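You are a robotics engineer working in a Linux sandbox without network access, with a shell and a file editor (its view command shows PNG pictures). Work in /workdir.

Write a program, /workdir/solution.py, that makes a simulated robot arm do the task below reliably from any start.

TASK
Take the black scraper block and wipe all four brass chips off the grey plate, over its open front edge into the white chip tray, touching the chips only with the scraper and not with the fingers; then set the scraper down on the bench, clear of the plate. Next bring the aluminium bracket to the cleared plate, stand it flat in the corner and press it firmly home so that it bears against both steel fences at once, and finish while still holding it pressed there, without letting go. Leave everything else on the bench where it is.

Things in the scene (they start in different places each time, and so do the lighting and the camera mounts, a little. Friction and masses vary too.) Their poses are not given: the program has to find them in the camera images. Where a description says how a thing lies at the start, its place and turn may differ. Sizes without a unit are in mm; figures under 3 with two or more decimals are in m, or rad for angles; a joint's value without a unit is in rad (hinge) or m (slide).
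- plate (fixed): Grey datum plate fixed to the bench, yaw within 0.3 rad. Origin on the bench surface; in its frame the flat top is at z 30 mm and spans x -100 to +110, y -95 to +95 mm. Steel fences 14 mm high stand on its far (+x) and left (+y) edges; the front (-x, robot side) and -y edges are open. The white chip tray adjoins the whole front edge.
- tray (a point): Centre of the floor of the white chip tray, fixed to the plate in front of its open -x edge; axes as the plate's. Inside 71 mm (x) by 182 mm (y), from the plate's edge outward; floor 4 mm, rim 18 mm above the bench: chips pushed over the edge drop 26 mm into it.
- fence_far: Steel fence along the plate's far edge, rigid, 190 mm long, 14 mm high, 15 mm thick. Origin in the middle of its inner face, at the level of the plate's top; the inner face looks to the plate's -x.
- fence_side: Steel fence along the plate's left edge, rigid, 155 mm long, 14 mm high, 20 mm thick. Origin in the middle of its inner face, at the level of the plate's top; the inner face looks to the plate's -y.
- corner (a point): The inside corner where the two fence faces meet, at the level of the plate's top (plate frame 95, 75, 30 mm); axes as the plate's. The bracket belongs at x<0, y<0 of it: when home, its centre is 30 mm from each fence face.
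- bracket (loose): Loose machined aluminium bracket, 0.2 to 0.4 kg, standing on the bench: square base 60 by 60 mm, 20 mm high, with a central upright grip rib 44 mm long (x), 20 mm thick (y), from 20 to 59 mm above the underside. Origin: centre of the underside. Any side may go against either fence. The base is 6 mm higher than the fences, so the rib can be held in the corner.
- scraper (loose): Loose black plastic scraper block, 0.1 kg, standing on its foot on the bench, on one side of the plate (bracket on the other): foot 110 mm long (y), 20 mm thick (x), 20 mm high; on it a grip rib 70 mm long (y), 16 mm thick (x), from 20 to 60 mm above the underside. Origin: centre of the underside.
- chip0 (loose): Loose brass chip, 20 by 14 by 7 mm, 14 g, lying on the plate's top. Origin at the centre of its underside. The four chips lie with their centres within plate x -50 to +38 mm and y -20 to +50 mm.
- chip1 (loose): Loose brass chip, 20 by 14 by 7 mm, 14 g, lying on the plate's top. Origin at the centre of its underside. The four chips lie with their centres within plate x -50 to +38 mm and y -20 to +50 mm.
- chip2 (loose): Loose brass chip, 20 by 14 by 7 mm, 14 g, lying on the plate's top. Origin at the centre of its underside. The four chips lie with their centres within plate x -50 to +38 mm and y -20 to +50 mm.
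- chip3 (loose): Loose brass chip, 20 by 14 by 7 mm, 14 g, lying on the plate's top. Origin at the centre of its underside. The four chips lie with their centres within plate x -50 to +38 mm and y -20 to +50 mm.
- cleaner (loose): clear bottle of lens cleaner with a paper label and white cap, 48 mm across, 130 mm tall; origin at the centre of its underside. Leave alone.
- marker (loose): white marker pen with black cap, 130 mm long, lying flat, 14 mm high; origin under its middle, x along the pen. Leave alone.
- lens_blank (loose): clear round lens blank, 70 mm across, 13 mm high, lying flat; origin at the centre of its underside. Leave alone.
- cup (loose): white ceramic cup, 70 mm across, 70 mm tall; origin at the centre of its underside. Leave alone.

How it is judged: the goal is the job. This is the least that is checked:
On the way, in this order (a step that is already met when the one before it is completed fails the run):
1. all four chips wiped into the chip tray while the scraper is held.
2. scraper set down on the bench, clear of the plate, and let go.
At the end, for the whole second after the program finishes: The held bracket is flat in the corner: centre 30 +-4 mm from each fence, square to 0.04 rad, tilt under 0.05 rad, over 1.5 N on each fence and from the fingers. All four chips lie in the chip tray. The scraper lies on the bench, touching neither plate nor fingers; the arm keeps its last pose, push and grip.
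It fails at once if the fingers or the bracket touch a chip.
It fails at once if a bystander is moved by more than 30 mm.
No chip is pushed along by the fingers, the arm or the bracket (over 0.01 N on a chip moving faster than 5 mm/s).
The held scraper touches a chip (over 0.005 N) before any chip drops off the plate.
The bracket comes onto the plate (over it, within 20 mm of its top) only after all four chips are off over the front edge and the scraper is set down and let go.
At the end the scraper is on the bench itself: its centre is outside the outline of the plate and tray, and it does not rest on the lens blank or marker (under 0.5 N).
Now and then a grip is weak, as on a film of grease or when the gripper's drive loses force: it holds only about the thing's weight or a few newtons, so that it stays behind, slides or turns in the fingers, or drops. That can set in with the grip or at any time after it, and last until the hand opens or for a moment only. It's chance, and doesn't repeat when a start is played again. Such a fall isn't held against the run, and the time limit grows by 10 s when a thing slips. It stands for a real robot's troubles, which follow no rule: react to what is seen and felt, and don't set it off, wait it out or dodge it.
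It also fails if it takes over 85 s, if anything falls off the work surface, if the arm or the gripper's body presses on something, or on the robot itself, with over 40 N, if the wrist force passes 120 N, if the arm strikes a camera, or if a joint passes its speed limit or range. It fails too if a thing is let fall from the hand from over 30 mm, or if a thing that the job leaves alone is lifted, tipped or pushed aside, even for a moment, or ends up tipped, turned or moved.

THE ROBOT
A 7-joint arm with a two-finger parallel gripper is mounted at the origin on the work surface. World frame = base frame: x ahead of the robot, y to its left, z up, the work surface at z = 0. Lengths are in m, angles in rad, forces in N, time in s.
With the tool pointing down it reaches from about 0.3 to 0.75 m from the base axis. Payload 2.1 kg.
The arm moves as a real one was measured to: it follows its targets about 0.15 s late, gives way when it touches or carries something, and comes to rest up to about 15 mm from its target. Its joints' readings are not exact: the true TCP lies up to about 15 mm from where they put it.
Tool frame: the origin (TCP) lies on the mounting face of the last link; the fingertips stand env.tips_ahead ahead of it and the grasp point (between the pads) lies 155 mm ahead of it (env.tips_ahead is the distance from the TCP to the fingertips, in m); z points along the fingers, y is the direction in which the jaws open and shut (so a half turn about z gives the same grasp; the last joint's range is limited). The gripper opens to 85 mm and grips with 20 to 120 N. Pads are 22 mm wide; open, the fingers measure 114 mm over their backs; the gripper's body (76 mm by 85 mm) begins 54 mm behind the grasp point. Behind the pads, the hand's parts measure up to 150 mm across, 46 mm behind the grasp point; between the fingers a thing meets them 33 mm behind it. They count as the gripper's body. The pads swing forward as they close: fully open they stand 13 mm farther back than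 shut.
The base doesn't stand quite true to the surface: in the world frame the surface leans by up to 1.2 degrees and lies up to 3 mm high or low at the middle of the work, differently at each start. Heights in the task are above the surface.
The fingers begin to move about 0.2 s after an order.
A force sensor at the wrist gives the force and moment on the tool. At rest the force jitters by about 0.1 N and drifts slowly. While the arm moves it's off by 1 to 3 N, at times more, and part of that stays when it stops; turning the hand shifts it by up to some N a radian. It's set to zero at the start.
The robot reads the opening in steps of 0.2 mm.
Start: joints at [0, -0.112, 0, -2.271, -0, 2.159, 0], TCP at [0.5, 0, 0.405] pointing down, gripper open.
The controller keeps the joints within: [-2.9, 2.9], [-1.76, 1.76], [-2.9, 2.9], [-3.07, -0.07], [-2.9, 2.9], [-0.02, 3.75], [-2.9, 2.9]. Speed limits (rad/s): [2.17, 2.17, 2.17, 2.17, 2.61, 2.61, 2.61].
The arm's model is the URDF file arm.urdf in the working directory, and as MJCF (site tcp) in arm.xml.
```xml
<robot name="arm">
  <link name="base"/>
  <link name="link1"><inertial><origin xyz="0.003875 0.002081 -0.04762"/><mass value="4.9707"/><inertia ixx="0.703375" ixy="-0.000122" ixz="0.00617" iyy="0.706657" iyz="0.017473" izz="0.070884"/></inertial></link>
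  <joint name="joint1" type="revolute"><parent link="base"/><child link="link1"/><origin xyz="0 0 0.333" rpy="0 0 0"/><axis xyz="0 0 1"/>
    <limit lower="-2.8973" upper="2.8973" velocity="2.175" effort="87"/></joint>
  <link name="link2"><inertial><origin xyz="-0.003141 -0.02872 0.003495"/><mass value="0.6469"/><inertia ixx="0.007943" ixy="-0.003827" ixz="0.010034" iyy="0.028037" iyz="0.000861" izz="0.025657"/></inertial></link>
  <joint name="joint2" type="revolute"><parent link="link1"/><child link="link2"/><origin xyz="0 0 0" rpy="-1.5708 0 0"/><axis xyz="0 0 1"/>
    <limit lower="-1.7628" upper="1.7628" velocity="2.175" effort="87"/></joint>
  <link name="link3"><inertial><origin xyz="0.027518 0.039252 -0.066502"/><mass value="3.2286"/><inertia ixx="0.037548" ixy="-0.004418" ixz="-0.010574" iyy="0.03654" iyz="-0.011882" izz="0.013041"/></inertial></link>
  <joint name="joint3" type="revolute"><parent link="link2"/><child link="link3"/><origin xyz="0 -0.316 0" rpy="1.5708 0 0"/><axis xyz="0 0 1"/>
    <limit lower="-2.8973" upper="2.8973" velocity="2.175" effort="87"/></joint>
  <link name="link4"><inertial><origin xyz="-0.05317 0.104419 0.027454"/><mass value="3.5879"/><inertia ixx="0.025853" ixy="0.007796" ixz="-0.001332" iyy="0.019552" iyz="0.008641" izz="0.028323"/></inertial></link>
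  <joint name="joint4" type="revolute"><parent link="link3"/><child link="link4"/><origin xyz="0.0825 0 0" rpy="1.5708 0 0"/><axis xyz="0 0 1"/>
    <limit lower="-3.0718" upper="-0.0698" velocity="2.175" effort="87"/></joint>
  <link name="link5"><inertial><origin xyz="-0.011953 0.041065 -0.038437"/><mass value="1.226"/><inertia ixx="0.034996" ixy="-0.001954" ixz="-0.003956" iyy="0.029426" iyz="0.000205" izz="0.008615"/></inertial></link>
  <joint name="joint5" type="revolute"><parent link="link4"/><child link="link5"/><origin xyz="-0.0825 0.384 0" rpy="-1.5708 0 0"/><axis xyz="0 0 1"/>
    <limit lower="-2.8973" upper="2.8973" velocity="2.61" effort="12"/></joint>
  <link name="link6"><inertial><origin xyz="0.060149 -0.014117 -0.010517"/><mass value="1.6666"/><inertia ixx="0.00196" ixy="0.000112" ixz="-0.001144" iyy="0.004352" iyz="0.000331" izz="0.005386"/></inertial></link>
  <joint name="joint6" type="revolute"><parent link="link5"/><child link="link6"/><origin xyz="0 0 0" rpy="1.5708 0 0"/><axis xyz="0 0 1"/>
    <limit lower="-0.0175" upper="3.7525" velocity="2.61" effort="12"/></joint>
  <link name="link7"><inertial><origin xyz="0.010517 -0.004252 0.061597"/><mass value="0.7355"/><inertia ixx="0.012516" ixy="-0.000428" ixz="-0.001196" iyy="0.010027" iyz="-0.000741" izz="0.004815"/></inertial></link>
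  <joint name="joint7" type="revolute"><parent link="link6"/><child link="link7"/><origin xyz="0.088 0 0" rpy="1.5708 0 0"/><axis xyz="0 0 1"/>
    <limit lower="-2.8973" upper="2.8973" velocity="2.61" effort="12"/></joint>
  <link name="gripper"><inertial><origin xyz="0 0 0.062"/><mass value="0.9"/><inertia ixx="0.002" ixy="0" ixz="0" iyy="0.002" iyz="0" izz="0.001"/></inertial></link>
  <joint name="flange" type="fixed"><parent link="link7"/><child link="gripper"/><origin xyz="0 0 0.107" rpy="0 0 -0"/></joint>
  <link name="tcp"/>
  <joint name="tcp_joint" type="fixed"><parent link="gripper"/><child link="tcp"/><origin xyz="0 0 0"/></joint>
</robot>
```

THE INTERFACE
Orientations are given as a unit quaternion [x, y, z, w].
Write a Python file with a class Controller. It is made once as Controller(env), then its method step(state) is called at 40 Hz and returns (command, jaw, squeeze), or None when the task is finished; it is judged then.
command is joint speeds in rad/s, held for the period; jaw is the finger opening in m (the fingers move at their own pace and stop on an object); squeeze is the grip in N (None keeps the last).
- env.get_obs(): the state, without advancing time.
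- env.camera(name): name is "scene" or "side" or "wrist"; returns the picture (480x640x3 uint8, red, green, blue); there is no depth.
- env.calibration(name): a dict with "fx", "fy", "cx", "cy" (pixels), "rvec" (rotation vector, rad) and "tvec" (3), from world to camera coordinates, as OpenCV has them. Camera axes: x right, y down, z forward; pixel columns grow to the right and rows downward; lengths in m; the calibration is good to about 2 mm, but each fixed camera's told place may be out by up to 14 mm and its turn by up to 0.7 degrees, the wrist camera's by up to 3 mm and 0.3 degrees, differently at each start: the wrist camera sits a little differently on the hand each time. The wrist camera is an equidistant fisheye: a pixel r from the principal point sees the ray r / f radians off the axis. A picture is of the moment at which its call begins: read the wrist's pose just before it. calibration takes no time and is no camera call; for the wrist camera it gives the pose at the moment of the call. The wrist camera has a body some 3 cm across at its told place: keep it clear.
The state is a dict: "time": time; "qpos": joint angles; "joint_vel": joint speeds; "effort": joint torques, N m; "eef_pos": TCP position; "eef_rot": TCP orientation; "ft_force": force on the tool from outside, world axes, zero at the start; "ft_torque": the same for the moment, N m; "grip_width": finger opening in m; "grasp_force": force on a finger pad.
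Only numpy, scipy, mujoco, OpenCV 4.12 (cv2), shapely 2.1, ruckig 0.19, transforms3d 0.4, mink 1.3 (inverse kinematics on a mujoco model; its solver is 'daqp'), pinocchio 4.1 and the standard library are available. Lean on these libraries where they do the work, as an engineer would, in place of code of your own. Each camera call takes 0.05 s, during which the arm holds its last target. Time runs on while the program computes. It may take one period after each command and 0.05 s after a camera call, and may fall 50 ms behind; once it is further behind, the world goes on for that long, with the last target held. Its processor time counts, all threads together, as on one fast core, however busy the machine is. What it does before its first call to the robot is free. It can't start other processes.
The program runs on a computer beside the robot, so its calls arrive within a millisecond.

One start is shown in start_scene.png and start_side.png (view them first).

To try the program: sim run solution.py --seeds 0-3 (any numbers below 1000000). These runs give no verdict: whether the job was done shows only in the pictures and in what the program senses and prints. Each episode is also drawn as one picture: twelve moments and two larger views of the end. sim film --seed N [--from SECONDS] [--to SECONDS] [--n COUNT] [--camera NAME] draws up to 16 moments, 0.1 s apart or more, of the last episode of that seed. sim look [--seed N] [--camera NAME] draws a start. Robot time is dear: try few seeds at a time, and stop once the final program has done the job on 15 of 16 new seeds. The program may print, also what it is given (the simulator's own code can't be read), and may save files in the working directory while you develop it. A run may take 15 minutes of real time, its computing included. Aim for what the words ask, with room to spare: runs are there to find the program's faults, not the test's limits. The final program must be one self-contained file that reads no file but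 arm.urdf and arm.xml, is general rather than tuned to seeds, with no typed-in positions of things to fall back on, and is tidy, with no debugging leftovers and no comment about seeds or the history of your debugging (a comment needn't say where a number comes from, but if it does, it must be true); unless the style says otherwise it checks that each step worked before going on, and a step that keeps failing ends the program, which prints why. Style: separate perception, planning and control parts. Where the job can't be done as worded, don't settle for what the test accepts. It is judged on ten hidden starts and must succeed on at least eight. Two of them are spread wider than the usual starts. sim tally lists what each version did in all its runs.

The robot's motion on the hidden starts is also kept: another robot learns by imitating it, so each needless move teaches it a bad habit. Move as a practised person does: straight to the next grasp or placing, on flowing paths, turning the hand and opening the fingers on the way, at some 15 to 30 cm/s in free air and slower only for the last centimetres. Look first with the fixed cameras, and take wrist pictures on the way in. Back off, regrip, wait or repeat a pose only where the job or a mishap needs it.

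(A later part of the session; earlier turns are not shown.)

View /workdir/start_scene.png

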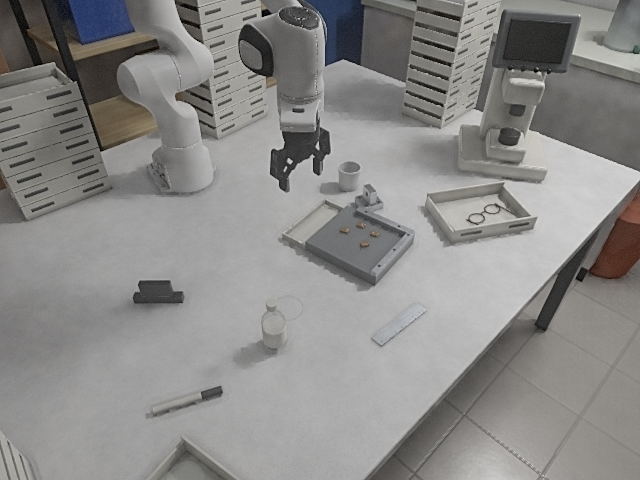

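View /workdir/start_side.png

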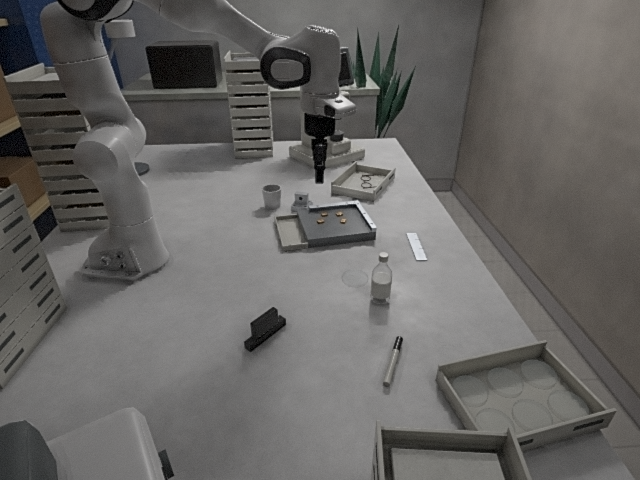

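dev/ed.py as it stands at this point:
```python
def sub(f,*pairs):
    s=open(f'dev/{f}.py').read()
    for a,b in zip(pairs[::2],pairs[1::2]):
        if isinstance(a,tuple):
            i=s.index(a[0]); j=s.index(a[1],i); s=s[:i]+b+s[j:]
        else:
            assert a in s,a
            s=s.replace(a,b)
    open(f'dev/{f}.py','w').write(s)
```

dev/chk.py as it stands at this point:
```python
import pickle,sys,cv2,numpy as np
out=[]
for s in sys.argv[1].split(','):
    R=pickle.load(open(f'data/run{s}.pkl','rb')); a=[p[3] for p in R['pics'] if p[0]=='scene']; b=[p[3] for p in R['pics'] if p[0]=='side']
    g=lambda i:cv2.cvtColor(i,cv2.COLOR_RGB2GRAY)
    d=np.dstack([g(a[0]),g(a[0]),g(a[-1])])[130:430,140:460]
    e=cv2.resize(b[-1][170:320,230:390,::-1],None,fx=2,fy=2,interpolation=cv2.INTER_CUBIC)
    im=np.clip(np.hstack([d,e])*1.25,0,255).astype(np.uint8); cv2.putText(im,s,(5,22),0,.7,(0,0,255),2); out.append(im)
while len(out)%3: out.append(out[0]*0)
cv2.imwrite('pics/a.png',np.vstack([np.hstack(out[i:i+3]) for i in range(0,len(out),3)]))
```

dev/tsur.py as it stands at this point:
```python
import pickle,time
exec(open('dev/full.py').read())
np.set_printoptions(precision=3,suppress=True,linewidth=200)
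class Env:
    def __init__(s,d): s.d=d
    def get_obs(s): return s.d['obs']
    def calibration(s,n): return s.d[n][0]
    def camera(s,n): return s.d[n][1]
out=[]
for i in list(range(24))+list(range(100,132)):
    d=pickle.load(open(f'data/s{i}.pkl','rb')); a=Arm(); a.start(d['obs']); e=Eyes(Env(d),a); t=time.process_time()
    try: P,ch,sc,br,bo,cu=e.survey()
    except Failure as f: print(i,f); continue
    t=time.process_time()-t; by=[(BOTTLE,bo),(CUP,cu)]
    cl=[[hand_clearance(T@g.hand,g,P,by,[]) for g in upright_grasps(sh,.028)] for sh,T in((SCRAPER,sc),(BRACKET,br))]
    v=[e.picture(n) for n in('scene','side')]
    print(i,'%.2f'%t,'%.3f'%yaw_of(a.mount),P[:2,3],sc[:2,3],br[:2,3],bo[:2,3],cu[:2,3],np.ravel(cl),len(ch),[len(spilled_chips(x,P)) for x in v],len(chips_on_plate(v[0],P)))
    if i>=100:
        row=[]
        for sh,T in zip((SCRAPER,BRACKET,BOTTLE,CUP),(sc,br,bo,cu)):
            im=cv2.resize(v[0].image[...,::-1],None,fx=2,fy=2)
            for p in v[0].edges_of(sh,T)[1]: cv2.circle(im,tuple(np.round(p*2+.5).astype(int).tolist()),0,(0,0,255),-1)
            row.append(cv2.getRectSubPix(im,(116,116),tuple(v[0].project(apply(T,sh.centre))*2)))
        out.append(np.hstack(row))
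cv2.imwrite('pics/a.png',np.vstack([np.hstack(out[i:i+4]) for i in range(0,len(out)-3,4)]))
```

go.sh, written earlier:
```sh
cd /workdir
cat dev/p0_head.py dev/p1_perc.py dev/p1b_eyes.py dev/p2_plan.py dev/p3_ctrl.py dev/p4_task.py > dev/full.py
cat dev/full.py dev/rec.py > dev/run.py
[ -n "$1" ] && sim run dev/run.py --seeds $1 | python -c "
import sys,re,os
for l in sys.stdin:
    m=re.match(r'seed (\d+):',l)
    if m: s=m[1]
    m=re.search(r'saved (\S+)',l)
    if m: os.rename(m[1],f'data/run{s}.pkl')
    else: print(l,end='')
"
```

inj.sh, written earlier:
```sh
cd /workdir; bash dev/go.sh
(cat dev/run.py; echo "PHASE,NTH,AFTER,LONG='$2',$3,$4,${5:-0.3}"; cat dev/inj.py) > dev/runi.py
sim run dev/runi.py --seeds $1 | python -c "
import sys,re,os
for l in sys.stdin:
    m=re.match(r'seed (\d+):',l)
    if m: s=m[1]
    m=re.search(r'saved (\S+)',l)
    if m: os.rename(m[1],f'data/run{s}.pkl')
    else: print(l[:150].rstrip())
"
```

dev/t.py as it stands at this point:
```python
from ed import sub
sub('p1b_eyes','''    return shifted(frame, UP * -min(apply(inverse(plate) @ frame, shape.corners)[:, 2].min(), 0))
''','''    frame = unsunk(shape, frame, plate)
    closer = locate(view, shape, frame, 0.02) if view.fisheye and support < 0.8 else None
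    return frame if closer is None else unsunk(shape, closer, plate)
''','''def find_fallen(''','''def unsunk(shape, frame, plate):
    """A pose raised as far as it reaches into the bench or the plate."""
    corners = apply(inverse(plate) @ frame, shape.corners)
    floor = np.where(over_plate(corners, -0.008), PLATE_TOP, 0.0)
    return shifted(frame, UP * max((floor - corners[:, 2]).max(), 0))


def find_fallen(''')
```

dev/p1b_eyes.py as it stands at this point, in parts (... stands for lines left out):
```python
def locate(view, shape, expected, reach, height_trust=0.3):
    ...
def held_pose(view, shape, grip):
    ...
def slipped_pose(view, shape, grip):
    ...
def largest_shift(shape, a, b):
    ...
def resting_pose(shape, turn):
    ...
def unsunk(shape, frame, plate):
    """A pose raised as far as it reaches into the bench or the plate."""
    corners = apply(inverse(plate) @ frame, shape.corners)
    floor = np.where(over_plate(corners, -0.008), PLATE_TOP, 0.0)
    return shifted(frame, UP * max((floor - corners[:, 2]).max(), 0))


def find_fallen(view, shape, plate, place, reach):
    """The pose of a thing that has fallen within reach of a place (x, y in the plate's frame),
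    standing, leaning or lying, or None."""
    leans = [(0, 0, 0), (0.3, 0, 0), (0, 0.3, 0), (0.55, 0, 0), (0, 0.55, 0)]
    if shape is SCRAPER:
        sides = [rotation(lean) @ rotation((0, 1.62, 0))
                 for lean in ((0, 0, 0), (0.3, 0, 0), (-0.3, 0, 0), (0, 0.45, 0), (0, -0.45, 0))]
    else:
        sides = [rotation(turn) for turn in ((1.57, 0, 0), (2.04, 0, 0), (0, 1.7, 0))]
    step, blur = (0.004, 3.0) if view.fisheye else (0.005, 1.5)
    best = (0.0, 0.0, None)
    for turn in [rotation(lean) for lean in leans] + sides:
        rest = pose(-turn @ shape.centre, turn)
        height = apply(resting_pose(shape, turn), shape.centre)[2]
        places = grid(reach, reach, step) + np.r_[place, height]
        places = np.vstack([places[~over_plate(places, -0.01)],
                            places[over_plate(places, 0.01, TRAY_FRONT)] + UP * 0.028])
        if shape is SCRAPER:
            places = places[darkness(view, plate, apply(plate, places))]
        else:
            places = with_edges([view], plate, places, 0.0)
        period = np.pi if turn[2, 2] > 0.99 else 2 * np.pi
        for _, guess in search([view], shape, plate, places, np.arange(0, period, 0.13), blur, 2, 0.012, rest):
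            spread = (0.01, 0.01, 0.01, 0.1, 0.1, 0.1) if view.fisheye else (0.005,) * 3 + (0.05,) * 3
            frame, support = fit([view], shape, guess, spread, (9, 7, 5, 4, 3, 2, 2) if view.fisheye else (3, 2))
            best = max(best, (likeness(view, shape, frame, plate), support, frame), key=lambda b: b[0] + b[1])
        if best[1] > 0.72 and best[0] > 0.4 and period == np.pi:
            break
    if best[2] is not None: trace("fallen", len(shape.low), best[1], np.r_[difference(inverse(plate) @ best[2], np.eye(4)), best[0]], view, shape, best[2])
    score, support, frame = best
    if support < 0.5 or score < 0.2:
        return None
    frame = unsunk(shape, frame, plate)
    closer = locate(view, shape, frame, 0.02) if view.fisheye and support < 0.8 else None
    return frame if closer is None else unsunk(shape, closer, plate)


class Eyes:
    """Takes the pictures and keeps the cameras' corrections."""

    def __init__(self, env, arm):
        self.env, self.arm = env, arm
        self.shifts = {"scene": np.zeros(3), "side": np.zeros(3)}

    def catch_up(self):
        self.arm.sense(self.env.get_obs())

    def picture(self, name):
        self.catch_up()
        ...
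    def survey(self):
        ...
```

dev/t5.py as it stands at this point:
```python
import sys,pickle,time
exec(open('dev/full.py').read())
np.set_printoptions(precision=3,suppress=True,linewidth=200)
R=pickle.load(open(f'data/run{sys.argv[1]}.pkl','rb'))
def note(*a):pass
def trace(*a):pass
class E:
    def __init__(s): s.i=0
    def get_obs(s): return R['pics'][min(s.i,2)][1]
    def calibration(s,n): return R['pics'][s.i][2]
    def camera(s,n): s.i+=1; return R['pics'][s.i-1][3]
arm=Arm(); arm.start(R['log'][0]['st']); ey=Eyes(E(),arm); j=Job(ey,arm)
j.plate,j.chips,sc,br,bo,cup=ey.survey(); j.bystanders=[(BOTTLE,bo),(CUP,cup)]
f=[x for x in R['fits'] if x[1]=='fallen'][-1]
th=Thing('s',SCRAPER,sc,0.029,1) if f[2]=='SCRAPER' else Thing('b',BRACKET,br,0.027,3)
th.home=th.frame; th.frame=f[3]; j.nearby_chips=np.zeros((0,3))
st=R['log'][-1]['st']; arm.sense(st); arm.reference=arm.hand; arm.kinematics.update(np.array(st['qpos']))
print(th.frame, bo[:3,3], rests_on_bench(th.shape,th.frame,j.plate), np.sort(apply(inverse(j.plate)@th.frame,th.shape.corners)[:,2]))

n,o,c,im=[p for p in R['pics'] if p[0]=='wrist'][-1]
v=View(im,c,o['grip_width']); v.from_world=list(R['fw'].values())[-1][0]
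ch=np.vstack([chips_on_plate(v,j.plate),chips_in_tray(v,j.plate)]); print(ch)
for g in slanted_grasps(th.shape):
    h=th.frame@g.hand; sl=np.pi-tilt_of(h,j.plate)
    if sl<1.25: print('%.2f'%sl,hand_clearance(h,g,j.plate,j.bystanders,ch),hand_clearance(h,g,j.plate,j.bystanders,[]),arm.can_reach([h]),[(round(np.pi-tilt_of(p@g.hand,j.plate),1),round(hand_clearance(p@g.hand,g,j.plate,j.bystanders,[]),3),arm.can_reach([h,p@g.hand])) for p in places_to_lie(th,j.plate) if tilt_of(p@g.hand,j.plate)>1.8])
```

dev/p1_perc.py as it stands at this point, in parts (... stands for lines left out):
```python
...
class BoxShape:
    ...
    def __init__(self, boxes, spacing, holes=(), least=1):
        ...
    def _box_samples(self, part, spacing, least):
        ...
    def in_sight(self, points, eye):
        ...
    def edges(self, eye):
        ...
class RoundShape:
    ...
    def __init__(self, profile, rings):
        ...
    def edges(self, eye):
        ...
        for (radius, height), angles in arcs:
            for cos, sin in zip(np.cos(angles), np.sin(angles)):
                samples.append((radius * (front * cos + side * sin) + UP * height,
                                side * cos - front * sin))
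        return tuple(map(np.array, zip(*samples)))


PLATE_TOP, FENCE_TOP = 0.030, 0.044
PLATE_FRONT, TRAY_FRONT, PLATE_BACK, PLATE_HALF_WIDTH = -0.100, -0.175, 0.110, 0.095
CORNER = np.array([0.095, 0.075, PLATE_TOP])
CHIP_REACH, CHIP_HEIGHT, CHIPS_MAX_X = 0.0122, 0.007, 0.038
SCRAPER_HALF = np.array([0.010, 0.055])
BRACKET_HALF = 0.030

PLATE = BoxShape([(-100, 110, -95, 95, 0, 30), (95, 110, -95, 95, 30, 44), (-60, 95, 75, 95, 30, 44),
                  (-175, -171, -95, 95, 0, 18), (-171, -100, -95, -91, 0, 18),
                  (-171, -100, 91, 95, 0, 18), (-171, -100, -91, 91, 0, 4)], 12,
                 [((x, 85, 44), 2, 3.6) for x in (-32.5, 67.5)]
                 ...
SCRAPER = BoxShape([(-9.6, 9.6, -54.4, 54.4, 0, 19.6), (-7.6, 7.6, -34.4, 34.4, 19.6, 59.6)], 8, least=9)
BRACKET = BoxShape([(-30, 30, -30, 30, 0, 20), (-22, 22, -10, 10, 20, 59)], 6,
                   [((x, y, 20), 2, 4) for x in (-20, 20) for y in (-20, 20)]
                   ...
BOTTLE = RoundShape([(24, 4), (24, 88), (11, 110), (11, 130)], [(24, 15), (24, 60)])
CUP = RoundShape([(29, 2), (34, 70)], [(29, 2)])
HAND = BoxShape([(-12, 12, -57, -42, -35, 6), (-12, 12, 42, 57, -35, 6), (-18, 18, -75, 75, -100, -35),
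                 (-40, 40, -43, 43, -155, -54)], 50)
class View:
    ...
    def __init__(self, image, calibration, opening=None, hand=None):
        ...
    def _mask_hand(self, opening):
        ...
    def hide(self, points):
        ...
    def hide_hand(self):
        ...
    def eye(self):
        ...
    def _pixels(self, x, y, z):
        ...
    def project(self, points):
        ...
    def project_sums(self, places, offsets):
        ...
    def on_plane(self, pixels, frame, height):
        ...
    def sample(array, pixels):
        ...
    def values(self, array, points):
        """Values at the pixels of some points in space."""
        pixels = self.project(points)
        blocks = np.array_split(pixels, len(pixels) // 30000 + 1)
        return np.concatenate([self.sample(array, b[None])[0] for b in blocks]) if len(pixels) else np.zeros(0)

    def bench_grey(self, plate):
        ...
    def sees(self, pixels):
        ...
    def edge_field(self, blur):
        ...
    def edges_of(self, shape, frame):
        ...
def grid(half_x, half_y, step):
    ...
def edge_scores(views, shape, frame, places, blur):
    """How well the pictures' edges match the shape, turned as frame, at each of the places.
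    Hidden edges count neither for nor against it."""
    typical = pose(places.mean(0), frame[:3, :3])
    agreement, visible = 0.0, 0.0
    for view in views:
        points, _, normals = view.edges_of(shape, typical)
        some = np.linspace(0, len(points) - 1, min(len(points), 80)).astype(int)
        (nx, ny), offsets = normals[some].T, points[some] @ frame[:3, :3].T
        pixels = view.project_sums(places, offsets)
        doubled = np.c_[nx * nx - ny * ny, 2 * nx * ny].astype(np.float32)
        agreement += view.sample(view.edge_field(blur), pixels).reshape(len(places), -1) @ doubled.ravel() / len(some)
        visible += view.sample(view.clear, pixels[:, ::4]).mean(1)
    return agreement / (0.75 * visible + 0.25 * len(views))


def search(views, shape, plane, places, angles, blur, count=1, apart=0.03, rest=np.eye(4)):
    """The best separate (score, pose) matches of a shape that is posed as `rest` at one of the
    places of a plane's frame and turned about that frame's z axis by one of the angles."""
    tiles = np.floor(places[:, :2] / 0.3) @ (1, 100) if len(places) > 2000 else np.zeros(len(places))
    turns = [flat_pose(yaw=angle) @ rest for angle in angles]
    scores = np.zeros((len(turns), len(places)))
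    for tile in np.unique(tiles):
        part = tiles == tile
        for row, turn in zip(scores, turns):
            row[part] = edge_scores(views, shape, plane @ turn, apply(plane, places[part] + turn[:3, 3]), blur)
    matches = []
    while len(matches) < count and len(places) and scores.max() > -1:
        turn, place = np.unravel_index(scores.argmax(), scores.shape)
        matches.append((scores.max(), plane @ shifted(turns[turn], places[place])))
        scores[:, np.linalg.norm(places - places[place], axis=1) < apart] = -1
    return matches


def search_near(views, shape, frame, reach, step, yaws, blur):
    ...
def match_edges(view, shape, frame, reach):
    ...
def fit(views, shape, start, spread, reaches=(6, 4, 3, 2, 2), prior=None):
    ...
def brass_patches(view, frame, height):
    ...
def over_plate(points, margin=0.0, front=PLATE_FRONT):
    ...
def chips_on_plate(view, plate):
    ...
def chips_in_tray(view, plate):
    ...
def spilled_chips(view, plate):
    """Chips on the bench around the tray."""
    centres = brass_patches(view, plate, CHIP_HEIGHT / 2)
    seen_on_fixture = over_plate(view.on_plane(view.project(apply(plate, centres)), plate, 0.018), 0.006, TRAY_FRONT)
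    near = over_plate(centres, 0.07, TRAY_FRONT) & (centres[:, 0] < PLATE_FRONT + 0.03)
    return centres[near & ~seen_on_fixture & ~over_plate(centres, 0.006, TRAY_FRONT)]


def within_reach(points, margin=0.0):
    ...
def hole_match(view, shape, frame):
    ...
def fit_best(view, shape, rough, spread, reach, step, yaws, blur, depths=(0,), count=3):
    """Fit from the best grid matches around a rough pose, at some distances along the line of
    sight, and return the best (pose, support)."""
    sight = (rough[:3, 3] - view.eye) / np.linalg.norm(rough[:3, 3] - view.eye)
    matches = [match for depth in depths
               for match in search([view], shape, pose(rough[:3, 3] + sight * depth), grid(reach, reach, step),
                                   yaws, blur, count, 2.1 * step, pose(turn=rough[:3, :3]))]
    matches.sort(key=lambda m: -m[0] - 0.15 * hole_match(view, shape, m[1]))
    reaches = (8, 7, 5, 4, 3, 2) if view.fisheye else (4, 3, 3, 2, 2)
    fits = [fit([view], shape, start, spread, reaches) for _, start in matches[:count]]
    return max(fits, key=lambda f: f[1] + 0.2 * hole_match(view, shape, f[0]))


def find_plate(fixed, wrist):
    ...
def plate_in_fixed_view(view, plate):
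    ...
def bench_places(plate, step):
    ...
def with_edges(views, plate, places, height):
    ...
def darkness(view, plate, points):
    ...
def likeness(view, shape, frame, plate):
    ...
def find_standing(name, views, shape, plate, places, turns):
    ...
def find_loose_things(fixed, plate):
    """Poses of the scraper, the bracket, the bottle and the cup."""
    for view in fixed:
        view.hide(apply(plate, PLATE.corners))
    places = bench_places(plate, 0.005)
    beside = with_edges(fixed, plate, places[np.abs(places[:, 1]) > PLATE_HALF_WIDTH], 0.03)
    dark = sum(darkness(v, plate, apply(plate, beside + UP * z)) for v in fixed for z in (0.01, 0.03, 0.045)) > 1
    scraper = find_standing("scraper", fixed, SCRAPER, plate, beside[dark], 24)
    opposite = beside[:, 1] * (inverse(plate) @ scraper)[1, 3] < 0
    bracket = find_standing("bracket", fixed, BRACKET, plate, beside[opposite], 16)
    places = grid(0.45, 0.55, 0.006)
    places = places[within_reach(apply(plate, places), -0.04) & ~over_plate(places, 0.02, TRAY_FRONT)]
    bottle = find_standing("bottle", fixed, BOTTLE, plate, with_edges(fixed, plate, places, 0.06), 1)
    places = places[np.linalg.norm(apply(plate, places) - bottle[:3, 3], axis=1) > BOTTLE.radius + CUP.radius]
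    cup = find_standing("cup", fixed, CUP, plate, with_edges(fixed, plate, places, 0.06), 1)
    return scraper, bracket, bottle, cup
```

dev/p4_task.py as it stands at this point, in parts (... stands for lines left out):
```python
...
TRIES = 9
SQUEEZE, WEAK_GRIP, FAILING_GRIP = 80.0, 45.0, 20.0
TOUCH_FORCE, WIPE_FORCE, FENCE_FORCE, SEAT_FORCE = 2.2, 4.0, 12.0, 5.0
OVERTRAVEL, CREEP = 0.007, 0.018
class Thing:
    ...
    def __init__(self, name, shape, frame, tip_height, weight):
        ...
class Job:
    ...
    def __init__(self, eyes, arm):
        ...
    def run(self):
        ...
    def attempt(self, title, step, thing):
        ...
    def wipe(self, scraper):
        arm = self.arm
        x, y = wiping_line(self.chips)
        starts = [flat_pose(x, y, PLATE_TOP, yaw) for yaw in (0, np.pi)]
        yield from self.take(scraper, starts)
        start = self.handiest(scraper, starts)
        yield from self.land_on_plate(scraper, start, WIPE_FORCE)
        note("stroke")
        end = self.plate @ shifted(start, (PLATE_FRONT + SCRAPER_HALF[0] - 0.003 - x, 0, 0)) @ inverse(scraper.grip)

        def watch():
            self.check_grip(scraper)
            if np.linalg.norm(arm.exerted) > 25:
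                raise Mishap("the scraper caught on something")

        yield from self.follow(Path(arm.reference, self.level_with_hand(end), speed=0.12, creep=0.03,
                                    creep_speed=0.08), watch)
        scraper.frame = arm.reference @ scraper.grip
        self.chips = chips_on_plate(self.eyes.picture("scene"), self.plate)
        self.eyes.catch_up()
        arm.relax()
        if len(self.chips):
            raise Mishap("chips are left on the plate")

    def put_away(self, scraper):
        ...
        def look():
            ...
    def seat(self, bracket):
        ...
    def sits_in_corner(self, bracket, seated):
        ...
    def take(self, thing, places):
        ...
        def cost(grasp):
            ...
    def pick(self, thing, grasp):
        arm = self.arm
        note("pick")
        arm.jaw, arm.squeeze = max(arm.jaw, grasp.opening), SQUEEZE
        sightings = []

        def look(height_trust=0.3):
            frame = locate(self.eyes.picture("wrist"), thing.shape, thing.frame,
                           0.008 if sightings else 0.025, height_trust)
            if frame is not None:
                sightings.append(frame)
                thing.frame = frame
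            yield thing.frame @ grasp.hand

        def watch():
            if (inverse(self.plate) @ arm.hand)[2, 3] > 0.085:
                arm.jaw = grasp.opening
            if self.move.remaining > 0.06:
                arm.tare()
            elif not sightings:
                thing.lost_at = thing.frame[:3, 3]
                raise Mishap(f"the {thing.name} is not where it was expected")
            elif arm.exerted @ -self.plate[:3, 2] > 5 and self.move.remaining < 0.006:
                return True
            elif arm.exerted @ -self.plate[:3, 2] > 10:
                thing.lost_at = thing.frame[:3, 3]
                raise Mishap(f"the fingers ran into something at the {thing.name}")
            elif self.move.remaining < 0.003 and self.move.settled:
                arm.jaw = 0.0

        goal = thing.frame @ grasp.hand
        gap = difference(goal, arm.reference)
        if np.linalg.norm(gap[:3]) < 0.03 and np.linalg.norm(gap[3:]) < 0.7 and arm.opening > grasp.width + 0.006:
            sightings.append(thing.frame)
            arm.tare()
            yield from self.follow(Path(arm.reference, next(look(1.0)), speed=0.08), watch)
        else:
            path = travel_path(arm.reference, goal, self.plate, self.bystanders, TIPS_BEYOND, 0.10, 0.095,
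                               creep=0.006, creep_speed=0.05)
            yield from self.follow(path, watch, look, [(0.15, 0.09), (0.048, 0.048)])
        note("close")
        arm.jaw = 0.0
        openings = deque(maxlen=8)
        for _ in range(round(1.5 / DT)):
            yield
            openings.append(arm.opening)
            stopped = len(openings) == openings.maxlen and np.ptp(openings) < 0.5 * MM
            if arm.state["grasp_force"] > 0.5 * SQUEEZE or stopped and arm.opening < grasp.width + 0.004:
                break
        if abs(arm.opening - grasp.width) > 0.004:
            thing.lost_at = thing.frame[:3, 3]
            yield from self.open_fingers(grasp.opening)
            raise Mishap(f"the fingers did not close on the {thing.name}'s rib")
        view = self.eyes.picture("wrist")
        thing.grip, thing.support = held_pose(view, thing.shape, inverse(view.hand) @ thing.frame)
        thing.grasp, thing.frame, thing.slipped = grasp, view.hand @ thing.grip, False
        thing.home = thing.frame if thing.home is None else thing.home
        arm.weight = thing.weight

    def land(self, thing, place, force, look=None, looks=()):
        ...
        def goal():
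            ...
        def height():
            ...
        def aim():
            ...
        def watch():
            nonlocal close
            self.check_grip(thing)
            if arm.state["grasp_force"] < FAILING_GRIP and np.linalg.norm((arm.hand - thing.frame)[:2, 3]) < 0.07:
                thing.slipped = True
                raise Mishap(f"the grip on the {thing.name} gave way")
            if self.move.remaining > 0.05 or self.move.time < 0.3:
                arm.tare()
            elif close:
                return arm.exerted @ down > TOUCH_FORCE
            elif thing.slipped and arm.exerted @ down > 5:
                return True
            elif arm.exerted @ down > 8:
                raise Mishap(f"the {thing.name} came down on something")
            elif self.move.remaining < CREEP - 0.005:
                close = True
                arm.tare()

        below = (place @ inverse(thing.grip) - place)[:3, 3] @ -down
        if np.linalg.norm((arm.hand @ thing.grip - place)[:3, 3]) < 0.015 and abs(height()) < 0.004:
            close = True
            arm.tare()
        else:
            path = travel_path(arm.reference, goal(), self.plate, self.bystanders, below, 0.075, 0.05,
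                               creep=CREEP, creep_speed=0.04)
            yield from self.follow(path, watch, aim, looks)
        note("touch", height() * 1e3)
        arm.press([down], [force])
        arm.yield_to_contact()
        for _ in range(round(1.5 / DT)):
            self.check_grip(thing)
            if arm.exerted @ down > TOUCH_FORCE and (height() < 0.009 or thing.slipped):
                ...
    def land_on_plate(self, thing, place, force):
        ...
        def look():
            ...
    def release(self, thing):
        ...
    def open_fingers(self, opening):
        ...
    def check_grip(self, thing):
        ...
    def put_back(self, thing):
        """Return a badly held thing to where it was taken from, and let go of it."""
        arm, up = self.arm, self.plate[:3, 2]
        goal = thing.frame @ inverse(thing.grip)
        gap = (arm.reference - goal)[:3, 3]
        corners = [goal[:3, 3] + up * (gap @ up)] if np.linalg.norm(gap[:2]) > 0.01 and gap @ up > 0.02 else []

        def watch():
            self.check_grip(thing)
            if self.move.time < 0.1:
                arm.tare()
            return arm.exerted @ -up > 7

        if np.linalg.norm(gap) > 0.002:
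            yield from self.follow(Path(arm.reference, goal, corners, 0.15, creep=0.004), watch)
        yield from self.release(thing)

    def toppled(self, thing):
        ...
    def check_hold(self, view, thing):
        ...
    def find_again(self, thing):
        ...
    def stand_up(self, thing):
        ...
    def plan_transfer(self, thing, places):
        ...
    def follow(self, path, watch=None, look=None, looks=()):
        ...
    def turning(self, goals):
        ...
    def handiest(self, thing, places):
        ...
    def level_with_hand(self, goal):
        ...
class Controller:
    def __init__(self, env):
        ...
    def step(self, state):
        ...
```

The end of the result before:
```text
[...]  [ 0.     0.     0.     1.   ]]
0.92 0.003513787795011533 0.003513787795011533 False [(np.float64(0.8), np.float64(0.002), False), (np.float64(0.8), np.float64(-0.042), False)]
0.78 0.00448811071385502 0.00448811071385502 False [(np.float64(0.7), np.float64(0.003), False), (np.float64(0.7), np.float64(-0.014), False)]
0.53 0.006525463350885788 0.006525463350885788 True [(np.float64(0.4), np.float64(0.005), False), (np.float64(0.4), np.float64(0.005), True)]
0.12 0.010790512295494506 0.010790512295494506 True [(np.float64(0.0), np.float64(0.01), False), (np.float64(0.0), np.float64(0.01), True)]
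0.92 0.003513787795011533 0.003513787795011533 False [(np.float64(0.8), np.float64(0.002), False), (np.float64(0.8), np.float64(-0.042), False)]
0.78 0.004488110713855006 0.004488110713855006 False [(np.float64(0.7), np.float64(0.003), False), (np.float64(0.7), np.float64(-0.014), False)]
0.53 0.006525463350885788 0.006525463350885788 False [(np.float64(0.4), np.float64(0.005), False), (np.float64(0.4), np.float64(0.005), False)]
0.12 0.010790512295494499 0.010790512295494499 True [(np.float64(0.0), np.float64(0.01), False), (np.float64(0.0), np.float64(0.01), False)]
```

```bash
cd /workdir; cat > dev/t.py <<'E'
from ed import sub
sub('p1b_eyes',('def find_fallen','class Eyes'),'''def find_fallen(view, shape, plate, place, reach):
    """The pose of a thing that has fallen within reach of a place (x, y in the plate's frame),
    standing, leaning or lying, or None."""
    leans = [(0, 0, 0), (0.3, 0, 0), (0, 0.3, 0), (0.55, 0, 0), (0, 0.55, 0)]
    if shape is SCRAPER:
        sides = [rotation(lean) @ rotation((0, 1.62, 0))
                 for lean in ((0, 0, 0), (0.3, 0, 0), (-0.3, 0, 0), (0, 0.45, 0), (0, -0.45, 0))]
    else:
        sides = [rotation(turn) for turn in ((1.57, 0, 0), (2.04, 0, 0), (0, 1.7, 0))]
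    if view.fisheye:
        step, blur, spread, reaches = 0.004, 3.0, np.repeat((0.01, 0.1), 3), (9, 7, 5, 4, 3, 2, 2)
    else:
        step, blur, spread, reaches = 0.005, 1.5, np.repeat((0.005, 0.05), 3), (3, 2)
    fits = []

    def best_with(guesses):
        for guess in guesses:
            frame, support = fit([view], shape, guess, spread, reaches)
            fits.append((likeness(view, shape, frame, plate), support, frame))
        return max(fits, key=lambda f: f[0] + f[1], default=(0.0, 0.0, None))

    for turn in [rotation(lean) for lean in leans] + sides:
        upright = turn[2, 2] > 0.99
        height = apply(resting_pose(shape, turn), shape.centre)[2]
        places = grid(reach, reach, step) + np.r_[place, height]
        places = np.vstack([places[~over_plate(places, -0.01)],
                            places[over_plate(places, 0.01, TRAY_FRONT)] + UP * 0.028])
        if shape is SCRAPER:
            places = places[darkness(view, plate, apply(plate, places))]
        else:
            places = with_edges([view], plate, places, 0.0)
        yaws = np.arange(0, np.pi if upright else 2 * np.pi, 0.13)
        matches = search([view], shape, plate, places, yaws, blur, 2, 0.012, pose(-turn @ shape.centre, turn))
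        score, support, frame = best_with(guess for _, guess in matches)
        if upright and support > 0.72 and score > 0.4:
            break
    if frame is not None and support < 0.8:  # the fit may have caught on the thing's shadow
        score, support, frame = best_with(unsunk(shape, frame @ pose(offset), plate)
                                          for offset in np.vstack([np.eye(3), -np.eye(3)]) * 0.011)
    if frame is not None: trace("fallen", len(shape.low), support, np.r_[difference(inverse(plate) @ frame, np.eye(4)), score], view, shape, frame)
    return unsunk(shape, frame, plate) if support > 0.5 and score > 0.2 else None


''')
E
python dev/t.py; bash dev/go.sh; python - <<'E'
s=open('dev/t5.py').read()
s=s.replace("for g in slanted","""def trace(k,n,s,d,*a): print(k,s,d)
for dx in (.04,.041,.043): th.frame=find_fallen(v,th.shape,j.plate,(inverse(j.plate)@th.frame)[:2,3]+(dx,.02),.09)
for g in slanted""")
exec(s.replace("sys.argv[1]","2"))
E
```

```text
[[-0.085  0.218  0.972  0.573]
 [ 0.021  0.976 -0.217  0.141]
 [-0.996  0.002 -0.087  0.033]
 [ 0.     0.     0.     1.   ]] [ 0.688 -0.286  0.001] False [0.017 0.017 0.019 0.019 0.021 0.021 0.021 0.021 0.032 0.032 0.036 0.036 0.038 0.038 0.04  0.04 ]
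[[-0.027 -0.004  0.033]
 [-0.024  0.042  0.033]]
fallen 0.7591658 [ 0.009  0.011  0.042 -0.06   1.627 -0.041  0.521]
fallen 0.8132643 [0.01  0.011 0.042 0.029 1.583 0.025 0.575]
fallen 0.6540794 [ 0.011 -0.001  0.052 -0.021  1.831 -0.009  0.549]
1.08 0.0051315485582557885 0.0051315485582557885 False [(np.float64(0.8), np.float64(0.002), False), (np.float64(0.8), np.float64(-0.042), False)]
0.93 0.007937823129038624 0.007937823129038624 False [(np.float64(0.7), np.float64(0.003), False), (np.float64(0.7), np.float64(-0.014), False)]
0.68 0.009469131035416772 0.009469131035416772 False [(np.float64(0.4), np.float64(0.005), False), (np.float64(0.4), np.float64(0.005), False)]
0.26 0.013315769864084781 0.013315769864084781 True [(np.float64(0.0), np.float64(0.01), False), (np.float64(0.0), np.float64(0.01), True)]
1.08 0.0051315485582557885 0.0051315485582557885 False [(np.float64(0.8), np.float64(0.002), False), (np.float64(0.8), np.float64(-0.042), False)]
0.93 0.007937823129038617 0.007937823129038617 False [(np.float64(0.7), np.float64(0.003), False), (np.float64(0.7), np.float64(-0.014), False)]
0.68 0.009469131035416772 0.009469131035416772 False [(np.float64(0.4), np.float64(0.005), False), (np.float64(0.4), np.float64(0.005), False)]
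0.26 0.013315769864084774 0.013315769864084774 False [(np.float64(0.0), np.float64(0.01), False), (np.float64(0.0), np.float64(0.01), False)]
```

```bash
cd /workdir; f(){ bash dev/inj.sh "$@" | grep -v -e ' locate' -e drawn -e printed -e 'mishap$' -e 'close$'; };  f 2 carry 0 1.7 0.3; python dev/chk.py 2
```

```text
seed 2: ran (45.02 s, 2.02 s of it while the program computed)
  peaks (forces smoothed over 0.04 s; joint_speed as a share of its limit): {'wrist_N': 20.03, 'joint_speed': 0.81}
    0.97 pick
       3.23 held  sup 0.63 [ 1.4 -0.9 -0.4  0.  -0.2 -0. ]
    3.23 carry
    INJECT 4.95 [599.4  44.9 125.1]
       5.15 held  sup 0.67 [ 0.3  0.  -0.5  0.  -0.2 -0. ]
    Trouble wiping the plate: the scraper came down on something.
    5.62 carry
    Trouble wiping the plate: the scraper slipped out of the fingers.
    5.88 find
       6.97 fallen  sup 0.69 [  10.4   -2.8   42.8    8.7 1547.3   -4.4  632.3]
    7.63 pick
    Trouble wiping the plate: the fingers did not close on the scraper's rib.
    11.43 find
       12.48 fallen  sup 0.87 [   4.9  -24.5   40.2  -64.3 1619.4   36.   687. ]
    13.12 pick
       14.44 held  sup 0.81 [-0.4 -1.2 -0.7  0.   0.2  0.1]
    14.44 carry
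    16.97 touch -0.6016976932670292
    16.97 open
    17.27 pick
       17.67 held  sup 0.62 [ 0.6 -0.1 -0.7  0.  -0.1  0. ]
    17.67 carry
    19.87 touch 1.2305032392307644
    19.87 open
    20.17 pick
       22.77 held  sup 0.48 [-0.3 -1.   0.  -0.   0.  -0.1]
    22.77 carry
    26.17 touch 2.688500315807194
    26.17 open
    26.47 pick
       29.39 held  sup 0.83 [ 0.1 -0.9 -0.6 -0.  -0.2 -0. ]
    29.39 carry
       31.34 held  sup 0.66 [ 0.1 -0.2 -0.4 -0.  -0.1 -0.1]
       31.34 slipped  sup 0.65 [ 1.4 -0.   0.8  0.1 14.8  0. ]
    32.02 touch 2.6341220103765877
    32.02 stroke
    33.89 carry
       35.74 held  sup 0.54 [ 0.1  0.  -0.1 -0.   0.  -0. ]
       35.74 slipped  sup 0.66 [ 0.4 -0.1  3.7 -0.   3.8 -0. ]
    36.64 touch -2.3651933304427235
    36.72 open
    36.97 pick
       40.42 held  sup 0.73 [-0.6 -0.4  0.3  0.1  0.1  0. ]
    40.42 carry
       41.42 held  sup 0.74 [ 0.1 -0.  -0.1  0.1  0.   0. ]
    42.27 touch -0.4890575429560783
    42.27 slide
    42.74 press
       43.57 held  sup 0.77 [-0.3 -0.  -0.1  0.1 -0.1 -0. ]
    43.57 end [-0.1 -0.7  0.2  2.4  2.5  8.2] [11.9 13.  -4.1]
1 run
```

```bash
cd /workdir; bash dev/go.sh; (cat dev/run.py; cat <<'E'
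_wl = wiping_line; _n = [0]
def wiping_line(chips):
    _n[0] += 1; x, y = _wl(chips); print('line', x, y, chips)
    return (x, y - 0.045) if _n[0] == 1 else (x, y)
E
) > dev/runi.py; sim run dev/runi.py --seeds 12 | grep -v -e ' locate' -e ' held' | cut -c1-140; rm -f data/r[0-9]*.pkl
```

```bash
cd /workdir; cat > dev/build.sh <<'E'
cd /workdir; bash dev/go.sh
grep -v -E '^\s*(note\(|trace\(|if frame is not None: trace\()' dev/full.py | python -c "import sys;sys.stdout.write(sys.stdin.read().rstrip()+'\n')" > solution.py
E
bash dev/build.sh; python -m pyflakes solution.py; awk 'length>110{print FILENAME":"FNR": "length}' solution.py; python - <<'E'
import re,collections
s=open('/workdir/solution.py').read()
c=collections.Counter(re.findall(r'[A-Za-z_]\w*',s))
names=set(re.findall(r'def (\w+)',s))|set(re.findall(r'\b[A-Z_]{3,}\b',s))|set(re.findall(r'self\.(\w+)',s))
print([n for n in names if c[n]<2])
E
grep -n -i -e 'note' -e trace -e seed solution.py; wc -l solution.py
```

```text
seed 12: ran (24.22 s, 0.75 s of it while the program computed)
  peaks (forces smoothed over 0.04 s; joint_speed as a share of its limit): {'wrist_N': 18.93, 'joint_speed': 0.72}
  printed:
    line 0.07309593512792723 0.012999999999999998 [[-0. -0.  0.]
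     [-0.  0.  0.]
     [ 0.  0.  0.]
     [ 0.  0.  0.]]
    0.90 pick
    3.02 close
    3.23 carry
       5.28 slipped  sup 0.73 [-0.8 -0.1 -0.4 -0.1 -8.5  0. ]
    5.88 touch 5.317148842130985
    5.88 stroke
    Trouble wiping the plate: chips are left on the plate.
    7.75 mishap
    line 0.0726 0.012999999999999998 [[-0.  0.  0.]
     [ 0.  0.  0.]]
    7.75 carry
    Trouble wiping the plate: the grip on the scraper gave way.
    7.75 mishap
    line 0.0726 0.012999999999999998 [[-0.  0.  0.]
     [ 0.  0.  0.]]
    8.28 open
    8.60 pick
    8.90 close
    9.03 carry
    10.60 touch 6.172423631081851
    10.60 stroke
    12.47 carry
    15.38 touch 2.2409314302254666
    15.45 open
    15.70 pick
    19.38 close
    19.57 carry
    21.45 touch 0.12279782801368858
    21.45 slide
    21.93 press
    22.77 end [ 0.3  0.4  0.7  3.8 -0.8 -2.1] [13.5 13.1 -4.8]
    saved data/r389491910.pkl
seed 12 drawn, picture: /workdir/pics/film_105_12.png
1 run
```

```text
solution.py:278: 111
solution.py:321: 118
solution.py:335: 111
solution.py:426: 117
solution.py:452: 111
solution.py:539: 113
solution.py:1170: 116
solution.py:1298: 114
solution.py:1345: 114
solution.py:1422: 111
['FENCE_TOP', 'INTER_LINEAR']
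1554 solution.py
```

```bash
cd /workdir; for n in 278 321 335 426 452 539 1170 1298 1345 1422; do sed -n ${n}p solution.py; done; cat > dev/t.py <<'E'
from ed import sub
sub('p1_perc','PLATE_TOP, FENCE_TOP = 0.030, 0.044','PLATE_TOP = 0.030',
'''        return np.concatenate([self.sample(array, b[None])[0] for b in blocks]) if len(pixels) else np.zeros(0)
''','''        return np.concatenate([self.sample(array, b[None])[0] if len(b) else [] for b in blocks])
''',
'''        agreement += view.sample(view.edge_field(blur), pixels).reshape(len(places), -1) @ doubled.ravel() / len(some)
''','''        field = view.sample(view.edge_field(blur), pixels).reshape(len(places), -1)
        agreement += field @ doubled.ravel() / len(some)
''',
'''            row[part] = edge_scores(views, shape, plane @ turn, apply(plane, places[part] + turn[:3, 3]), blur)
''','''            origins = apply(plane, places[part] + turn[:3, 3])
            row[part] = edge_scores(views, shape, plane @ turn, origins, blur)
''',
'''    seen_on_fixture = over_plate(view.on_plane(view.project(apply(plate, centres)), plate, 0.018), 0.006, TRAY_FRONT)
''','''    at_rim_height = view.on_plane(view.project(apply(plate, centres)), plate, 0.018)
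    seen_on_fixture = over_plate(at_rim_height, 0.006, TRAY_FRONT)
''',
'''    matches = [match for depth in depths
               for match in search([view], shape, pose(rough[:3, 3] + sight * depth), grid(reach, reach, step),
                                   yaws, blur, count, 2.1 * step, pose(turn=rough[:3, :3]))]
''','''    places, rest = grid(reach, reach, step), pose(turn=rough[:3, :3])
    matches = [match for depth in depths
               for match in search([view], shape, pose(rough[:3, 3] + sight * depth), places, yaws, blur,
                                   count, 2.1 * step, rest)]
''',
'''    dark = sum(darkness(v, plate, apply(plate, beside + UP * z)) for v in fixed for z in (0.01, 0.03, 0.045)) > 1
''','''    dark = sum(darkness(view, plate, apply(plate, beside + UP * z))
               for view in fixed for z in (0.01, 0.03, 0.045)) > 1
''')
sub('p4_task','''        end = self.plate @ shifted(start, (PLATE_FRONT + SCRAPER_HALF[0] - 0.003 - x, 0, 0)) @ inverse(scraper.grip)
''','''        length = x - (PLATE_FRONT + SCRAPER_HALF[0] - 0.003)  # the foot ends just over the edge
        end = self.plate @ shifted(start, (-length, 0, 0)) @ inverse(scraper.grip)
''',
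'''        if np.linalg.norm(gap[:3]) < 0.03 and np.linalg.norm(gap[3:]) < 0.7 and arm.opening > grasp.width + 0.006:
''','''        already_there = np.linalg.norm(gap[:3]) < 0.03 and np.linalg.norm(gap[3:]) < 0.7
        if already_there and arm.opening > grasp.width + 0.006:
''',
'''            if arm.state["grasp_force"] < FAILING_GRIP and np.linalg.norm((arm.hand - thing.frame)[:2, 3]) < 0.07:
''','''            near_start = np.linalg.norm((arm.hand - thing.frame)[:2, 3]) < 0.07
            if near_start and arm.state["grasp_force"] < FAILING_GRIP:
''',
'''        corners = [goal[:3, 3] + up * (gap @ up)] if np.linalg.norm(gap[:2]) > 0.01 and gap @ up > 0.02 else []
''','''        under_way = np.linalg.norm(gap[:2]) > 0.01 and gap @ up > 0.02
        corners = [goal[:3, 3] + up * (gap @ up)] if under_way else []
''','height() < 0.009','height() < 0.0105')
E
python dev/t.py; bash dev/build.sh; awk 'length>110{print FILENAME":"FNR": "length}' solution.py; python dev/tsur.py | cut -c1-150 | awk '{print}' | tail -34; sed -n '/^# Task/,$p' solution.py | head -5
```

```text
        return np.concatenate([self.sample(array, b[None])[0] for b in blocks]) if len(pixels) else np.zeros(0)
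        agreement += view.sample(view.edge_field(blur), pixels).reshape(len(places), -1) @ doubled.ravel() / len(some)
            row[part] = edge_scores(views, shape, plane @ turn, apply(plane, places[part] + turn[:3, 3]), blur)
    seen_on_fixture = over_plate(view.on_plane(view.project(apply(plate, centres)), plate, 0.018), 0.006, TRAY_FRONT)
               for match in search([view], shape, pose(rough[:3, 3] + sight * depth), grid(reach, reach, step),
    dark = sum(darkness(v, plate, apply(plate, beside + UP * z)) for v in fixed for z in (0.01, 0.03, 0.045)) > 1
        end = self.plate @ shifted(start, (PLATE_FRONT + SCRAPER_HALF[0] - 0.003 - x, 0, 0)) @ inverse(scraper.grip)
        if np.linalg.norm(gap[:3]) < 0.03 and np.linalg.norm(gap[3:]) < 0.7 and arm.opening > grasp.width + 0.006:
            if arm.state["grasp_force"] < FAILING_GRIP and np.linalg.norm((arm.hand - thing.frame)[:2, 3]) < 0.07:
        corners = [goal[:3, 3] + up * (gap @ up)] if np.linalg.norm(gap[:2]) > 0.01 and gap @ up > 0.02 else []
22 0.93 0.041 [0.607 0.107] [0.607 0.351] [ 0.46  -0.282] [ 0.731 -0.25 ] [0.315 0.283] [0.029 0.029 0.036 0.036 0.027 0.027 0.034 0.034] 4 [0, 0] 4
23 0.88 0.036 [0.517 0.183] [ 0.594 -0.323] [0.461 0.377] [ 0.713 -0.201] [0.277 0.247] [0.029 0.029 0.036 0.036 0.027 0.027 0.034 0.034] 4 [0, 0] 4
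100 1.05 0.030 [0.595 0.107] [0.556 0.438] [ 0.505 -0.353] [ 0.711 -0.24 ] [0.343 0.312] [0.028 0.028 0.035 0.035 0.028 0.028 0.035 0.035] 3 [0, 0] 4
101 1.16 0.004 [0.603 0.043] [ 0.65  -0.206] [0.462 0.439] [ 0.725 -0.272] [0.31  0.305] [0.011 0.019 0.017 0.019 0.027 0.027 0.034 0.034] 4 [0, 0] 4
102 1.20 0.028 [ 0.622 -0.036] [ 0.582 -0.365] [0.549 0.326] [ 0.722 -0.206] [0.318 0.281] [0.027 0.027 0.034 0.034 0.029 0.029 0.036 0.036] 4 [0, 0] 
103 0.96 0.029 [ 0.57  -0.047] [0.591 0.251] [ 0.617 -0.379] [ 0.67  -0.263] [0.319 0.282] [0.029 0.029 0.036 0.036 0.026 0.026 0.033 0.033] 4 [0, 0] 
104 0.88 0.033 [0.566 0.144] [0.542 0.395] [ 0.627 -0.184] [ 0.73  -0.235] [0.306 0.279] [0.028 0.028 0.035 0.035 0.028 0.028 0.032 0.032] 4 [0, 0] 4
105 1.06 0.051 [0.533 0.188] [ 0.55  -0.404] [0.416 0.384] [ 0.661 -0.251] [0.299 0.323] [0.031 0.031 0.038 0.038 0.027 0.027 0.034 0.034] 4 [0, 0] 4
106 1.10 0.026 [0.567 0.025] [0.591 0.34 ] [ 0.396 -0.312] [ 0.708 -0.256] [0.34  0.302] [0.028 0.028 0.035 0.035 0.028 0.028 0.035 0.035] 4 [0, 0] 4
107 1.09 0.030 [ 0.613 -0.016] [ 0.45  -0.333] [0.549 0.297] [ 0.73 -0.26] [0.309 0.239] [0.029 0.029 0.036 0.036 0.028 0.028 0.035 0.035] 4 [0, 0] 4
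108 1.03 0.022 [0.607 0.023] [ 0.457 -0.326] [0.455 0.243] [ 0.686 -0.245] [0.329 0.244] [0.024 0.024 0.031 0.031 0.029 0.029 0.036 0.036] 4 [0, 0] 4
109 0.88 0.030 [ 0.585 -0.024] [0.409 0.32 ] [ 0.425 -0.184] [ 0.716 -0.274] [0.316 0.288] [0.005 0.005 0.013 0.013 0.028 0.028 0.035 0.035] 4 [0, 0] 
110 0.91 0.023 [0.599 0.074] [0.514 0.36 ] [ 0.404 -0.241] [ 0.733 -0.252] [0.328 0.27 ] [0.027 0.027 0.034 0.034 0.026 0.026 0.033 0.033] 3 [0, 0] 4
111 0.94 0.023 [0.607 0.07 ] [0.577 0.373] [ 0.511 -0.413] [ 0.701 -0.208] [0.311 0.306] [0.027 0.027 0.034 0.034 0.029 0.029 0.036 0.036] 3 [0, 0] 4
112 0.91 0.029 [0.593 0.048] [0.572 0.334] [ 0.495 -0.297] [ 0.738 -0.228] [0.323 0.298] [0.028 0.028 0.035 0.035 0.027 0.027 0.034 0.034] 4 [0, 0] 4
113 1.18 0.012 [0.586 0.039] [ 0.443 -0.27 ] [0.378 0.306] [ 0.693 -0.262] [0.273 0.33 ] [0.027 0.027 0.034 0.034 0.028 0.028 0.035 0.035] 4 [0, 0] 4
114 1.00 0.025 [0.604 0.024] [0.453 0.287] [ 0.591 -0.217] [ 0.699 -0.189] [0.305 0.245] [0.029 0.029 0.036 0.036 0.028 0.028 0.03  0.03 ] 4 [0, 0] 4
115 1.07 0.020 [0.582 0.169] [ 0.555 -0.221] [0.491 0.473] [ 0.738 -0.212] [0.323 0.245] [0.026 0.026 0.033 0.033 0.029 0.029 0.036 0.036] 4 [0, 0] 3
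116 1.07 0.024 [0.601 0.071] [ 0.568 -0.392] [0.558 0.401] [ 0.717 -0.199] [0.342 0.279] [0.028 0.028 0.035 0.035 0.028 0.028 0.035 0.035] 3 [0, 0] 4
117 1.18 0.033 [ 0.572 -0.047] [ 0.397 -0.365] [0.57  0.289] [ 0.725 -0.264] [0.334 0.318] [0.027 0.027 0.034 0.034 0.029 0.029 0.036 0.036] 4 [0, 0] 
118 1.06 0.027 [0.563 0.176] [ 0.432 -0.213] [0.592 0.404] [ 0.659 -0.24 ] [0.312 0.279] [0.026 0.026 0.033 0.033 0.029 0.029 0.036 0.036] 4 [0, 0] 4
119 0.96 0.030 [0.589 0.097] [0.455 0.369] [ 0.529 -0.13 ] [ 0.69  -0.257] [0.324 0.282] [0.03  0.03  0.037 0.037 0.027 0.027 0.034 0.034] 3 [0, 0] 4
120 0.88 0.022 [ 0.58  -0.102] [0.487 0.355] [ 0.435 -0.326] [ 0.689 -0.27 ] [0.358 0.244] [0.027 0.027 0.034 0.034 0.028 0.028 0.035 0.035] 4 [0, 0] 
121 1.17 0.036 [0.565 0.098] [ 0.432 -0.357] [0.459 0.46 ] [ 0.664 -0.252] [0.31  0.258] [0.027 0.027 0.034 0.034 0.029 0.029 0.036 0.036] 4 [0, 0] 4
122 1.07 0.029 [0.571 0.083] [0.614 0.358] [ 0.425 -0.235] [ 0.671 -0.21 ] [0.36  0.285] [0.029 0.029 0.036 0.036 0.027 0.027 0.034 0.034] 3 [0, 0] 4
123 1.14 0.043 [ 0.557 -0.099] [ 0.549 -0.351] [0.489 0.455] [ 0.708 -0.191] [0.314 0.321] [0.029 0.029 0.036 0.036 0.026 0.026 0.033 0.033] 4 [0, 0] 
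124 0.94 0.037 [0.568 0.052] [0.484 0.346] [ 0.59  -0.225] [ 0.672 -0.272] [0.329 0.321] [0.029 0.029 0.036 0.036 0.003 0.013 0.01  0.013] 4 [0, 0] 4
125 1.07 0.031 [0.556 0.06 ] [ 0.451 -0.299] [0.364 0.415] [ 0.714 -0.208] [0.32 0.3 ] [0.027 0.027 0.034 0.034 0.029 0.029 0.036 0.036] 4 [0, 0] 4
126 0.93 0.025 [0.61  0.065] [0.398 0.43 ] [ 0.583 -0.241] [ 0.72 -0.24] [0.33  0.267] [0.026 0.026 0.033 0.033 0.028 0.029 0.033 0.036] 3 [0, 0] 4
127 0.86 0.030 [ 0.593 -0.086] [0.566 0.365] [ 0.475 -0.293] [ 0.733 -0.215] [0.305 0.284] [0.03  0.03  0.037 0.037 0.027 0.027 0.034 0.034] 4 [0, 0] 
128 0.96 0.025 [0.587 0.087] [0.387 0.325] [ 0.496 -0.397] [ 0.664 -0.214] [0.316 0.319] [0.    0.    0.    0.    0.028 0.028 0.035 0.035] 3 [0, 0] 4
129 1.15 0.020 [0.597 0.124] [ 0.451 -0.202] [0.527 0.391] [ 0.649 -0.266] [0.36  0.245] [0.027 0.027 0.034 0.034 0.029 0.029 0.036 0.036] 3 [0, 0] 2
130 0.95 0.036 [ 0.611 -0.042] [0.441 0.362] [ 0.59  -0.336] [ 0.737 -0.249] [0.319 0.284] [0.029 0.029 0.036 0.036 0.027 0.027 0.034 0.034] 4 [0, 0] 
131 0.88 0.030 [ 0.599 -0.053] [0.42  0.457] [ 0.473 -0.275] [ 0.695 -0.253] [0.377 0.274] [0.029 0.029 0.036 0.036 0.028 0.028 0.035 0.035] 4 [0, 0] 
# Task
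# ======================================================================================

TRIES = 9
SQUEEZE, WEAK_GRIP, FAILING_GRIP = 80.0, 45.0, 20.0
```

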